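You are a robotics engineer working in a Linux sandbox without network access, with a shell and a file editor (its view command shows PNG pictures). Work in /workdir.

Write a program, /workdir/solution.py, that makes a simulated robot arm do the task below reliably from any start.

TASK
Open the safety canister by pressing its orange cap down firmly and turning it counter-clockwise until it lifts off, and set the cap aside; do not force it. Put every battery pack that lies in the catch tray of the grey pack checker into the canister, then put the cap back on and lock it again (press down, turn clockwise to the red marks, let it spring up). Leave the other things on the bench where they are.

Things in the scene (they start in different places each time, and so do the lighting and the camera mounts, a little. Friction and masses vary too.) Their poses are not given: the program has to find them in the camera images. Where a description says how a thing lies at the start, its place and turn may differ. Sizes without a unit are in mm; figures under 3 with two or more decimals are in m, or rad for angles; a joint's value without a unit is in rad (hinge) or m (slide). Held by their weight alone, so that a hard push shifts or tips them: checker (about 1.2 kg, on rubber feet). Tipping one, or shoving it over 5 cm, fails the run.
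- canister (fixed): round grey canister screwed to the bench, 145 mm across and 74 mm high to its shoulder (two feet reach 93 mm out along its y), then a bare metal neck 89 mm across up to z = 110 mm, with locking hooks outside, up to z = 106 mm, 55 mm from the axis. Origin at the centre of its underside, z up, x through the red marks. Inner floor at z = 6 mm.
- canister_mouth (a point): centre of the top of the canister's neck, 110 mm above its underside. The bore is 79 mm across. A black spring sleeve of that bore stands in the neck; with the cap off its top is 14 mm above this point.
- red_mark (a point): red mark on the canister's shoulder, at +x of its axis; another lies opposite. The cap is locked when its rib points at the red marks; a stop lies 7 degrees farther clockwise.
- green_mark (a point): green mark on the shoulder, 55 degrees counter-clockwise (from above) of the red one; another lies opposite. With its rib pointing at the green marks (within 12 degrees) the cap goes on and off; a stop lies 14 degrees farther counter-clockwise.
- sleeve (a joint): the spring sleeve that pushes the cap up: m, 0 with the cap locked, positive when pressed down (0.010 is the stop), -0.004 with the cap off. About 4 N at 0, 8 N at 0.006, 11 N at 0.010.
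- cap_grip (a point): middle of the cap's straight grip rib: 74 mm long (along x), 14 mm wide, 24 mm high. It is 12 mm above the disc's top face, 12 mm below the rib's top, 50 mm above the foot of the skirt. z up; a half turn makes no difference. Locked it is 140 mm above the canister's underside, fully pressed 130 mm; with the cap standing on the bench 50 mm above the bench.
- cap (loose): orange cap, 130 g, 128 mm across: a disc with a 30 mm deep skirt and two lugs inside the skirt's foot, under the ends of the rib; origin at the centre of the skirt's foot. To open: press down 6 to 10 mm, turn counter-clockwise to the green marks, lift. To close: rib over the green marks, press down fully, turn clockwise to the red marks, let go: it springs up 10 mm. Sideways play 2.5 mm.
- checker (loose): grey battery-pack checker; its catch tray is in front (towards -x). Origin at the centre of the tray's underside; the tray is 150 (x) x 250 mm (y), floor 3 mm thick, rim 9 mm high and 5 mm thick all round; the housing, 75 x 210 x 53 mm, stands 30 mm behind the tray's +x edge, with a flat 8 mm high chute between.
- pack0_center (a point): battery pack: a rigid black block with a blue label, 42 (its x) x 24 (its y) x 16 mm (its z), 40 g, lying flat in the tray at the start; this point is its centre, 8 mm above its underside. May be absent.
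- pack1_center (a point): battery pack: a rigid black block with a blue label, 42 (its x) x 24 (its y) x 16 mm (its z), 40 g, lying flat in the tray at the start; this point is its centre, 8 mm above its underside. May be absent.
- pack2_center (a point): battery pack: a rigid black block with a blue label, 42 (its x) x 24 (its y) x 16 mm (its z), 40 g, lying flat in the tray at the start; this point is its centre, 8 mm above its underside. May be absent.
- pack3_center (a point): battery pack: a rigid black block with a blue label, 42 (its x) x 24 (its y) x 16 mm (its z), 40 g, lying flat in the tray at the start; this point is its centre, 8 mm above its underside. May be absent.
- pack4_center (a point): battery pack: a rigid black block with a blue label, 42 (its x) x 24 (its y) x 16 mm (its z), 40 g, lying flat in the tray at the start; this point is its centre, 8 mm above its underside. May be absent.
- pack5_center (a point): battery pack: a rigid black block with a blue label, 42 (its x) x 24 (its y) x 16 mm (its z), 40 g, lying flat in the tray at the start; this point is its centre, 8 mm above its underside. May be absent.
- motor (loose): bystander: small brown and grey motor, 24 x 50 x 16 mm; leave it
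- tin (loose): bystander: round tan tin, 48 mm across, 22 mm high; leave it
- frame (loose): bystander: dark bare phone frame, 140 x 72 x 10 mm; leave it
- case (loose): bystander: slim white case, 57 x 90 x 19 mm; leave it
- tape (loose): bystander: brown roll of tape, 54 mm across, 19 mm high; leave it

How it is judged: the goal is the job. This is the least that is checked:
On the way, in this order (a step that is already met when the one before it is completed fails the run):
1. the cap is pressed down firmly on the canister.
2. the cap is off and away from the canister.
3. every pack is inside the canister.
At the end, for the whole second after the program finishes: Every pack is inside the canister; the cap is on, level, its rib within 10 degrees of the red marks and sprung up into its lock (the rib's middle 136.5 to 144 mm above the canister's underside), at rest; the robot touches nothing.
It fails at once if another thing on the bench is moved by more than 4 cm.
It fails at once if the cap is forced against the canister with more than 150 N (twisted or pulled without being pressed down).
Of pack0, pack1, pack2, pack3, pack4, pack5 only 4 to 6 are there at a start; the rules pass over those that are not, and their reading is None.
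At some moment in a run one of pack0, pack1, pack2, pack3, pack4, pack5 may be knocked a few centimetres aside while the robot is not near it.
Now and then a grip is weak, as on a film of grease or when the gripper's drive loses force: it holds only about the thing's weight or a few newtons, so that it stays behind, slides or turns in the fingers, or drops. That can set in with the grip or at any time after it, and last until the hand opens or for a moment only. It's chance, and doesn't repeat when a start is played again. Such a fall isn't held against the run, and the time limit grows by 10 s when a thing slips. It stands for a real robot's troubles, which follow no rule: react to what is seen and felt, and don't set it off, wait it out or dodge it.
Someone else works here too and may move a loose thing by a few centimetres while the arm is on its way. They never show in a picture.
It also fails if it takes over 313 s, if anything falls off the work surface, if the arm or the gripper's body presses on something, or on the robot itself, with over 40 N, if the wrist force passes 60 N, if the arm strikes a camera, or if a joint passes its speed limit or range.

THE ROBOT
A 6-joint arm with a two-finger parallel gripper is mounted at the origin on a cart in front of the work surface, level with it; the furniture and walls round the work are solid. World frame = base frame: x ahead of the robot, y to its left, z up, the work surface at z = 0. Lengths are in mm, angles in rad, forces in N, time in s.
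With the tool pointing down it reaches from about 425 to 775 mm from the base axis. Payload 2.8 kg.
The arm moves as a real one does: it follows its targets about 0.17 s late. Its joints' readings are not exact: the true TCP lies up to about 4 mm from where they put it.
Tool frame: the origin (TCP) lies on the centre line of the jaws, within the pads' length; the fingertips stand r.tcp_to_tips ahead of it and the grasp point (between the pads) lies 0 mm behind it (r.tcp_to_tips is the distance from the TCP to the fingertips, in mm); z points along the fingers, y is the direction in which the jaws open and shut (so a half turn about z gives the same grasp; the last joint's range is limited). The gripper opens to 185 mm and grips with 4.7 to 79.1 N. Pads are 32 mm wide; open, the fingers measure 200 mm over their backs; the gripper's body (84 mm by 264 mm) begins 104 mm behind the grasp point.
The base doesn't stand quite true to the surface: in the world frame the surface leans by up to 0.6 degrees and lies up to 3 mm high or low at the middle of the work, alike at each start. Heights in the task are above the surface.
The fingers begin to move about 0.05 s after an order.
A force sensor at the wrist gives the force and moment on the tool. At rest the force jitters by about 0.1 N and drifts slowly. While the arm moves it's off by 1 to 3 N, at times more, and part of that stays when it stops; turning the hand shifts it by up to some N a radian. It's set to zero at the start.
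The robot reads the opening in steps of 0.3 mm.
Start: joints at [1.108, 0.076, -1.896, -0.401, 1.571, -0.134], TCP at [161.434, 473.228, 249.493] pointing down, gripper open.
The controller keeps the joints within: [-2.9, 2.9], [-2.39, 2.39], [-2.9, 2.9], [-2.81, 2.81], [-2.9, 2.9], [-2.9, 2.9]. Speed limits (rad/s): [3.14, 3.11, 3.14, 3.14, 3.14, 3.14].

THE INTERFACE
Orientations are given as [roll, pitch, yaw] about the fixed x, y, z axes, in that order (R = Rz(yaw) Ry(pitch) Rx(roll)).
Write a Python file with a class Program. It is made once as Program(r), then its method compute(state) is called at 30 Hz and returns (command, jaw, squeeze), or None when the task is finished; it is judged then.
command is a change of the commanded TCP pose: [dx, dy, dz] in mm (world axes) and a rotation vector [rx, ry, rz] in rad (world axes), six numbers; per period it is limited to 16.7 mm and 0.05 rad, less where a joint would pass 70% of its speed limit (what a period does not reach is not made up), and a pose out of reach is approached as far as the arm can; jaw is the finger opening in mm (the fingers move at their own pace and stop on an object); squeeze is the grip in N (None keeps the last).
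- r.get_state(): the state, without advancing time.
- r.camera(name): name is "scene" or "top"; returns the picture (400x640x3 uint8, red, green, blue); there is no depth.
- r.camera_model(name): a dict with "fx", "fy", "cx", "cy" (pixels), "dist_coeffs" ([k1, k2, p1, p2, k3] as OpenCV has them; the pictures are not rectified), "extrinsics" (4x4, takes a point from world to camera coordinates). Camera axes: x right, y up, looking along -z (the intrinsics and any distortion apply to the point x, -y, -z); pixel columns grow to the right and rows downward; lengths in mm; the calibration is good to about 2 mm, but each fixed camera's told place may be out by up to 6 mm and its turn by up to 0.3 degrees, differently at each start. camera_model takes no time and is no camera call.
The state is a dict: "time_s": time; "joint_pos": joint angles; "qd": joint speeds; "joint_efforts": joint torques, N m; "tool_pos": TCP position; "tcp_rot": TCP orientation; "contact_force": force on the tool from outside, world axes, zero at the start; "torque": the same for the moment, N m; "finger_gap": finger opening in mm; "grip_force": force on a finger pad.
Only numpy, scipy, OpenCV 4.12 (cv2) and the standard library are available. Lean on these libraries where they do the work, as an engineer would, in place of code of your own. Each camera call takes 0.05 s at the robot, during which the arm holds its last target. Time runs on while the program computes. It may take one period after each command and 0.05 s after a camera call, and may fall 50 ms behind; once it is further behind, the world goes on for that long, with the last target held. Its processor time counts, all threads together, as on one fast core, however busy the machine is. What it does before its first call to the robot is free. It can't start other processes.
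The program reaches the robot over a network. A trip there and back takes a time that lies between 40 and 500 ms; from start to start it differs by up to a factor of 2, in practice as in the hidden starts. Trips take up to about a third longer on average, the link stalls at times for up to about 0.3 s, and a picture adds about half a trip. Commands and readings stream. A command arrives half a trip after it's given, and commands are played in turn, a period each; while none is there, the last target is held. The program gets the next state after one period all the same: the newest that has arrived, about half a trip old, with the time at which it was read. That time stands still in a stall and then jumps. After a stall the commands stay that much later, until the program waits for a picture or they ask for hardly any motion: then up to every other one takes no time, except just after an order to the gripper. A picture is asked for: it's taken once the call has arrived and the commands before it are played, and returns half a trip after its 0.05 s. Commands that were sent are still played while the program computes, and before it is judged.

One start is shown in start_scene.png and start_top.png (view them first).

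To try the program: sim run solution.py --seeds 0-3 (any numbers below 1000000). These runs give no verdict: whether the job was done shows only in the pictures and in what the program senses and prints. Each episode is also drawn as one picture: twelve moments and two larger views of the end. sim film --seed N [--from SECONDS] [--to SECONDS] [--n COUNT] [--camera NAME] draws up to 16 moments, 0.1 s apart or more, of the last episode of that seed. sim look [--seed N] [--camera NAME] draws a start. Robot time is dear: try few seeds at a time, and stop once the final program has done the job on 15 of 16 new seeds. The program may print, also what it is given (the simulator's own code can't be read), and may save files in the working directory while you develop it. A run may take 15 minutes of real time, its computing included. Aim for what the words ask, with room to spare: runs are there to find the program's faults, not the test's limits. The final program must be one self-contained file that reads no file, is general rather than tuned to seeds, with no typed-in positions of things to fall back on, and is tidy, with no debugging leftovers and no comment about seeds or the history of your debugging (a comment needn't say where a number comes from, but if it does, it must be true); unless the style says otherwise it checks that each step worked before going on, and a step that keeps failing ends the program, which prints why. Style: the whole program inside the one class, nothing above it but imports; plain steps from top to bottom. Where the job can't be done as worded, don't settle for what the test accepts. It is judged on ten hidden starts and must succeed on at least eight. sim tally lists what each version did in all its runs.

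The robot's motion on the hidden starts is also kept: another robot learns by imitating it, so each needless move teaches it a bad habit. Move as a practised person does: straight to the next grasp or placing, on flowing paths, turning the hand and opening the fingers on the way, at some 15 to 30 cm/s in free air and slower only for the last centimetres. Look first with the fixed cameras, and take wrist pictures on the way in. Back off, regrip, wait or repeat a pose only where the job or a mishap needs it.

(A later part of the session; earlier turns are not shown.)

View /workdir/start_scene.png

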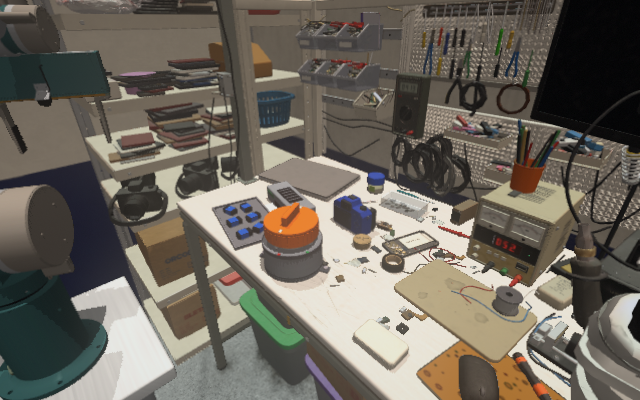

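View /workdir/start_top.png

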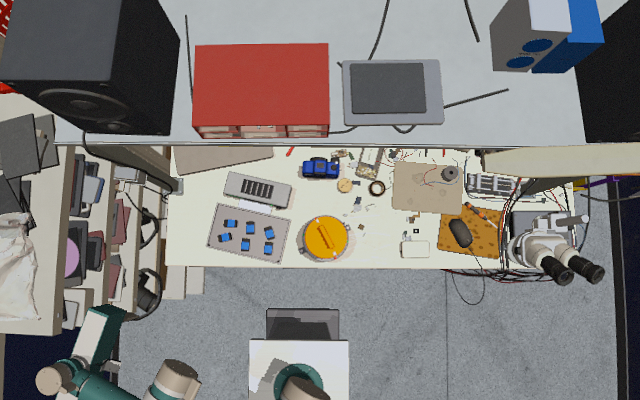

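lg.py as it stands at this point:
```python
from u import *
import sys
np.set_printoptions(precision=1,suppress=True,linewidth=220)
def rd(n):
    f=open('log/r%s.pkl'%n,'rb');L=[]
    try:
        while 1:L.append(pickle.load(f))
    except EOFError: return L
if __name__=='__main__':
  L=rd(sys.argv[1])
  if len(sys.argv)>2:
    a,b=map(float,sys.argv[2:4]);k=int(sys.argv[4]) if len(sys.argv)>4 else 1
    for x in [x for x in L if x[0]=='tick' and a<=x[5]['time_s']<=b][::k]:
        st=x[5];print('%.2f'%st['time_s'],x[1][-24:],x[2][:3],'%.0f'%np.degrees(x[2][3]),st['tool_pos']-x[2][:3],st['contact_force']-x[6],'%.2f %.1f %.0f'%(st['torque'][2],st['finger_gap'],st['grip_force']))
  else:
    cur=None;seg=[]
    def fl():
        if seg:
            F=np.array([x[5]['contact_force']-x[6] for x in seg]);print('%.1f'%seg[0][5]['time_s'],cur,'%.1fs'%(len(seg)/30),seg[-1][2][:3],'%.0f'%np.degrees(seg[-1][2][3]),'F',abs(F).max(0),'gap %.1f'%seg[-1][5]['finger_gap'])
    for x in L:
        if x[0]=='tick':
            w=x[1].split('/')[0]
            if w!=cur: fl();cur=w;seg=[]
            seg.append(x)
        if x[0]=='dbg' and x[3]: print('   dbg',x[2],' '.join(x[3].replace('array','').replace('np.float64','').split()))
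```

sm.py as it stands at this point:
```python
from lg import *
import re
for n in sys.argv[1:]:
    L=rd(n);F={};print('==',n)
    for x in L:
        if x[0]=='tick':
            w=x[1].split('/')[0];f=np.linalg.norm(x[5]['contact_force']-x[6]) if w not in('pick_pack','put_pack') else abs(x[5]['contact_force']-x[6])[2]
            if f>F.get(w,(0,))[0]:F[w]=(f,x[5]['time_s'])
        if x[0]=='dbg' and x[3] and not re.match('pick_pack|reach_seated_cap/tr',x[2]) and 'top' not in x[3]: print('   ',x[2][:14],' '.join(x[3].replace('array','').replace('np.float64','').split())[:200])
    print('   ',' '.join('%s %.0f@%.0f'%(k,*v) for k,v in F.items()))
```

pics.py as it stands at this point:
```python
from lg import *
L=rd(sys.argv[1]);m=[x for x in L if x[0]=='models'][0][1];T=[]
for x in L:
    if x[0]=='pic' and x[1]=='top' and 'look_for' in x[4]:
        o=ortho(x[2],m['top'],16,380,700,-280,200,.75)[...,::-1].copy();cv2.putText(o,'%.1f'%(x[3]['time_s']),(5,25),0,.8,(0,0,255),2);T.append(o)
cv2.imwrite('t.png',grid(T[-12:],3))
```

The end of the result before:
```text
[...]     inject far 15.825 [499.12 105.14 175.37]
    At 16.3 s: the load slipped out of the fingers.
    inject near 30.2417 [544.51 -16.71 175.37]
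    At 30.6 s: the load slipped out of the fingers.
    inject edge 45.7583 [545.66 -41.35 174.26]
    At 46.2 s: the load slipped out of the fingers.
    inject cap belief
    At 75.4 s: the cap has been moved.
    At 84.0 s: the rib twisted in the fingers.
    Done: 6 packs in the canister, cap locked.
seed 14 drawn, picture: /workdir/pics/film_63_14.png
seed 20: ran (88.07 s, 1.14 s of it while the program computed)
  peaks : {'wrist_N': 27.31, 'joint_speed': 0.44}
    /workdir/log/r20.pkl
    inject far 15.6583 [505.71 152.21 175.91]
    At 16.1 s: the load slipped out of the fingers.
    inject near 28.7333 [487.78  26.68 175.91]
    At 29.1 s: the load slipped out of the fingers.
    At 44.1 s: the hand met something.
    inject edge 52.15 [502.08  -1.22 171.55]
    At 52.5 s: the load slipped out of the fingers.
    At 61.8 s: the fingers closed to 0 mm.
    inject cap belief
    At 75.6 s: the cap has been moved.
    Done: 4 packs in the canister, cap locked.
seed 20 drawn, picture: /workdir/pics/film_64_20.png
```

```bash
cd /workdir; python3 lg.py 5 | cut -c1-380 | tail -4; python3 lg.py 5 49.3 52 2; python3 sm.py 14 20 | grep "@"; python3 lg.py 20 | cut -c1-380 | sed -n '15,45p'; python3 lg.py 18 52.6 53.8 3; python3 pics.py 5; cp t.png s.png; python3 pics.py 20
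```

View /workdir/s.png

View /workdir/t.png

```text
43.8 let_go 0.1s [ 547.9 -137.6  119.3] 108 F [0.8 2.3 0.5] gap 4.9
43.9 look_for_packs 2.9s [440.2 -93.6 184.4] 90 F [2.4 1.9 3.7] gap 21.0
   dbg pick_pack/travel (([-0.38, 0.12]), {'xy': ([449.83, 223.89]), 'yaw': (1.8933280400900623), 'slide': 0, 'span': 24.0, 'opening': 40.0, 'tips': 7.5, 'wall': 0.0, 'room': (109.25834506534534), 'wall_room': (109.25834506534534), 'hand_room': (68.07105853463398)}, (42.0, 24.0, 16.0), 3.0)
47.0 pick_pack 2.7s [449.8 223.9  20.1] 108 F [1.8 2.1 3.2] gap 23.9
49.32 pick_pack/travel [449.8 223.9  34.3] 108 [ 3.   0.9 25.4] [-0.4  0.2  2. ] -0.03 40.0 0
49.38 pick_pack/travel [449.8 223.9  32.5] 108 [ 4.4  1.3 20.9] [ 0.1 -0.4  2.4] -0.02 40.0 0
49.45 pick_pack/travel [449.8 223.9  28.9] 108 [ 3.7  1.1 16. ] [0.5 0.3 1.2] -0.03 40.0 0
49.52 pick_pack/travel [449.8 223.9  25.4] 108 [ 2.3  0.6 12.8] [-0.2 -0.7 -0.4] -0.03 40.0 0
49.58 pick_pack/travel [449.8 223.9  21.9] 108 [ 1.8  0.4 12.5] [-0.2 -0.3  0.5] -0.01 40.0 0
49.65 pick_pack/travel [449.8 223.9  20.1] 108 [ 1.8  0.4 11.4] [-0.5  0.1  1.3] -0.03 40.0 0
49.72 ick_pack/close_on/arrive [449.8 223.9  20.1] 108 [1.5 0.4 8. ] [-0.3 -0.3  1.8] -0.02 40.0 0
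49.78 ick_pack/close_on/arrive [449.8 223.9  20.1] 108 [0.9 0.3 4.3] [-1.  -0.   1.5] -0.01 40.0 0
49.85 pick_pack/close_on [449.8 223.9  20.1] 108 [0.2 0.2 1.1] [-0.6 -0.5  0.7] -0.01 40.0 0
49.92 pick_pack/close_on [449.8 223.9  20.1] 108 [-0.3  0.1 -0.8] [-0.3 -0.4  0.8] -0.02 40.0 0
49.98 pick_pack/close_on [449.8 223.9  20.1] 108 [-0.3  0.2 -1.3] [-0.4 -0.4  1.3] -0.04 34.8 0
50.05 pick_pack/close_on [449.8 223.9  20.1] 108 [-0.1  0.3 -1.3] [ 0.3 -1.   0.4] -0.03 23.9 1
50.12 put_pack/carry/travel [449.8 223.9  22. ] 108 [-0.1  0.3 -3.2] [-0.5 -0.3  0.8] -0.01 23.9 12
50.18 put_pack/carry/travel [449.8 223.9  27.9] 108 [-0.1  0.3 -9. ] [-0.4 -0.5  0.7] -0.01 23.9 12
50.24 put_pack/carry/travel [449.8 223.9  37.7] 108 [ -0.1   0.3 -18.9] [-0.5 -0.3  0.8] -0.01 23.9 12
50.32 put_pack/carry/travel [449.8 223.9  51.5] 108 [ -0.2   0.2 -32.4] [0.3 0.1 0.8] -0.02 23.9 12
50.38 put_pack/carry/travel [449.8 223.9  68.9] 108 [ -1.9  -0.4 -48.5] [-0.5 -0.  -0.6] -0.02 23.9 12
50.45 t_pack/carry/let_go/wait [449.8 223.9  68.9] 108 [ -3.9  -1.  -43.2] [-0.3 -0.7 -1. ] -0.01 23.9 4
50.52 put_pack/carry/travel [449.8 223.9  68. ] 108 [ -5.3  -1.5 -33. ] [-1.1  0.2 -1.6] -0.02 23.9 12
50.58 put_pack/carry/travel [449.8 223.9  64.9] 108 [ -4.2  -1.1 -16.7] [-0.1 -0.1  1.3] -0.02 27.2 0
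50.65 put_pack/carry/travel [449.8 223.9  60.4] 108 [-1.7 -0.3 -1. ] [-0.9  0.2  3.9] -0.03 29.8 0
50.72 put_pack/carry/travel [449.8 223.9  55.9] 108 [-1. -0.  8.] [-0.4 -0.4  2.4] -0.03 34.4 0
50.78 put_pack/carry/travel [449.8 223.9  51.3] 108 [-1.1 -0.1 12.4] [0.4 0.1 2.6] -0.02 35.8 0
50.85 put_pack/carry/travel [449.8 223.9  46.8] 108 [-1.5 -0.2 14.5] [-0.3 -0.7  1.3] -0.01 35.8 0
50.92 put_pack/carry/travel [449.8 223.9  42.2] 108 [-0.2  0.2 16. ] [-0.4 -0.1  1.3] -0.02 36.1 0
50.98 put_pack/carry/travel [449.8 223.9  37.7] 108 [ 1.1  0.7 16.7] [ 0.1 -0.1  1.5] -0.02 36.1 0
51.05 put_pack/carry/travel [449.8 223.9  33.1] 108 [ 1.1  0.7 16.4] [-0.3 -0.7  1.1] -0.02 36.1 0
51.12 put_pack/carry/travel [449.8 223.9  28.6] 108 [ 0.4  0.4 15.9] [-0.8 -0.6  1.4] -0.01 36.1 0
51.18 put_pack/carry/travel [449.8 223.9  24.1] 108 [ 0.   0.2 15.6] [-0.5 -0.6  1.1] -0.01 36.1 0
51.25 put_pack/carry/travel [449.8 223.9  21. ] 108 [-0.1  0.1 14.1] [-0.9 -0.4  1.3] -0.03 36.1 0
51.32 ck/carry/close_on/arrive [449.8 223.9  20.1] 108 [-0.1  0.1 10.6] [-6.5 -1.7 17.7] -0.04 36.1 10
    reach_seated_cap 7@5 press_and_turn 45@87 set_cap_aside 16@8 pick_pack 4@53 put_pack 4@45 let_go 4@46 look_for_packs 4@32 grip_loose_cap 4@75 line_up_cap 4@78 lower_cap 2@82 let_cap_spring_up 16@88 end 4@90
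    reach_seated_cap 8@4 press_and_turn 28@6 set_cap_aside 17@7 pick_pack 23@61 put_pack 4@23 let_go 20@44 look_for_packs 24@44 grip_loose_cap 9@76 line_up_cap 3@78 lower_cap 3@82 let_cap_spring_up 17@85 end 6@87
   dbg pick_pack/travel (([-0.38, -0.12]), {'xy': ([435.21, 175.99]), 'yaw': (-0.11100182120987728), 'slide': 0, 'span': 24.0, 'opening': 40.0, 'tips': 7.5, 'wall': 0.0, 'room': (92.69045192378948), 'wall_room': (92.69045192378948), 'hand_room': (132.05866591592684)}, (42.0, 24.0, 16.0), 3.0)
23.9 pick_pack 3.2s [435.2 176.   20.1] -6 F [1.6 2.7 4.1] gap 23.9
27.6 put_pack 1.5s [502.1 -14.  138.2] -6 F [6.1 2.  2.7] gap 20.3
29.1 let_go 0.1s [502.1 -14.  138.2] -6 F [1.1 1.9 2.8] gap 4.3
29.2 look_for_packs 2.4s [ 434.7 -116.5  185.4] -90 F [2.8 8.2 2.9] gap 19.4
   dbg pick_pack/travel ([42, 28, 86], ([448.93, 105.53]))
   dbg pick_pack/travel (([0.62, 1.62]), {'xy': ([446.94, 107.43]), 'yaw': (0.03920114980468456), 'slide': 0, 'span': 16.0, 'opening': 32.0, 'tips': (11.5), 'wall': 0.0, 'room': (28.71230392194144), 'wall_room': (28.71230392194144), 'hand_room': 50.0}, (42.0, 16.0, 24.0), 0.0)
31.6 pick_pack 4.6s [446.9 107.4  23.7] 2 F [2.1 9.2 4.4] gap 23.9
36.8 put_pack 2.7s [502.1 -14.   47.9] 2 F [1.6 2.3 3.2] gap 23.9
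   dbg pick_pack/settle/arrive (None, {'xy': ([596.01, 14.49]), 'yaw': (0.24418884994169437), 'slide': 7, 'span': 24.0, 'opening': 40.0, 'tips': (10.0), 'wall': 76.0, 'room': (5.414489009847287), 'wall_room': (5.414489009847287), 'hand_room': 50.0}, (42.0, 24.0, 16.0), 0.0)
39.5 pick_pack 4.2s [595.3  14.   28. ] 14 F [ 2.3  1.6 11.6] gap 40.0
44.1 let_go 0.1s [595.3  14.   28. ] 14 F [ 3.1  0.7 19.8] gap 40.0
44.2 look_for_packs 2.1s [440.2 -93.6 185.4] 14 F [ 3.1  4.7 24.1] gap 44.9
   dbg pick_pack/travel ([40, 21, 72], ([595.01, 11.9 ]))
   dbg pick_pack/travel (([ 0.12, -0.12]), {'xy': ([501.96, 321.02]), 'yaw': (1.2902970542030732), 'slide': 0, 'span': 24.0, 'opening': 50.08, 'tips': 7.5, 'wall': 0.0, 'room': (39.13574002664953), 'wall_room': (39.13574002664953), 'hand_room': (26.776850716196627)}, (42.0, 24.0, 16.0), 3.0)
46.2 pick_pack 3.6s [502.  321.   20.4] 74 F [6.  2.9 2.4] gap 23.9
50.4 put_pack 2.2s [502.1 -14.  109.9] 74 F [1.6 3.5 3.2] gap 20.3
52.5 let_go 0.1s [502.1 -14.  109.9] 74 F [0.2 2.5 1.7] gap 4.3
52.6 look_for_packs 2.6s [ 401.  -204.3  185.4] 74 F [1.7 3.  1.9] gap 18.0
   dbg pick_pack/settle/arrive (None, {'xy': ([602.05, 27.98]), 'yaw': (1.303878229819335), 'slide': 19, 'span': 16.0, 'opening': 26.0, 'tips': (10.0), 'wall': 76.0, 'room': (5.4022298393013415), 'wall_room': (5.4022298393013415), 'hand_room': 50.0}, (42.0, 16.0, 24.0), 0.0)
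55.5 pick_pack 5.9s [601.7  27.7  31. ] 75 F [ 4.5  3.  23.5] gap 0.3
61.8 let_go 0.1s [601.7  27.7  31. ] 75 F [0.1 0.2 0.1] gap 0.3
61.9 look_for_packs 2.0s [444.5 -70.4 185.4] 75 F [1.7 1.7 3. ] gap 25.9
   dbg pick_pack/travel ([11, 19, 75], ([599.96, 9.69]))
   dbg pick_pack/settle/arrive (None, {'xy': ([612.67, 4.76]), 'yaw': (-0.2450709633376019), 'slide': 13, 'span': 42.0, 'opening': 58.0, 'tips': (10.0), 'wall': 76.0, 'room': (10.148754764033754), 'wall_room': (10.148754764033754), 'hand_room': 50.0}, (42.0, 24.0, 16.0), 0.0)
63.9 pick_pack 5.2s [612.7   4.8  20.9] -14 F [8.3 3.7 1.9] gap 42.0
69.7 put_pack 3.4s [502.1 -14.   78.4] -14 F [2.5 1.8 2. ] gap 41.7
   dbg grip_loose_cap/travel (([-19.64, 22.78]), (0.9565217391304348))
   dbg grip_loose_cap/travel (([-0.04, -0.06]), (0.9456521739130435))
73.1 grip_loose_cap 4.4s [ 440.  -171.3   51.6] 57 F [7.5 4.6 3.5] gap 14.1
   dbg line_up_cap/travel (([ 0.2 , -1.15, 1.18, 0. , 0. ]), (0.5815217391304348), (0.011083215385401112), ([1.22, 0.61, 0. , 0. , 0. ]))
52.61 line_up_cap/carry/travel [505.2 -48.  157.5] 13 [-0.4 -0.3 -1.9] [-0.7  0.8  0.8] -0.07 13.8 20
52.71 line_up_cap/carry/travel [505.2 -48.  164.2] 13 [-0.4 -0.3 -8.5] [-0.6  0.9  0.8] -0.08 13.8 20
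52.81 line_up_cap/carry/travel [505.5 -47.9 179.3] 13 [ -0.7  -0.4 -23.7] [-0.6  0.9  0.7] -0.10 13.8 20
52.91 line_up_cap/carry/travel [508.1 -47.3 193.6] 13 [ -5.5  -0.3 -38.2] [-0.1  0.5 -0.8] -0.12 13.8 20
53.01 line_up_cap/carry/travel [512.8 -46.  198.9] 14 [-12.3  -1.1 -36.9] [-0.7  0.7 -2.1] -0.09 13.8 20
53.11 line_up_cap/carry/travel [518.8 -44.4 199. ] 14 [-16.6  -2.7 -24. ] [-1.7  1.2 -0.3] -0.08 13.8 20
53.21 line_up_cap/carry/travel [524.7 -42.8 198.2] 15 [-17.7  -4.  -11.9] [-1.9  1.6  1.7] -0.09 13.8 20
53.31 line_up_cap/carry/travel [528.1 -41.9 194.5] 15 [-15.4  -3.7  -3.9] [-0.8  0.9  1.2] -0.09 13.8 20
53.41 line_up_cap/carry/travel [528.6 -41.8 191. ] 15 [-9.  -2.4  3.2] [0.3 0.9 0.2] -0.08 13.8 20
53.50 ine_up_cap/settle/arrive [528.6 -41.8 191. ] 15 [-3.1 -1.3  4.5] [1.  0.3 0.1] -0.07 13.8 20
53.61 line_up_cap/settle [528.6 -41.8 191. ] 15 [-0.8 -0.3  1.1] [ 0.3  0.7 -0.6] -0.07 13.8 20
53.71 line_up_cap/settle [528.6 -41.8 191. ] 15 [-1.9  0.1 -2. ] [-1.1  0.6 -0.7] -0.07 13.8 20
```

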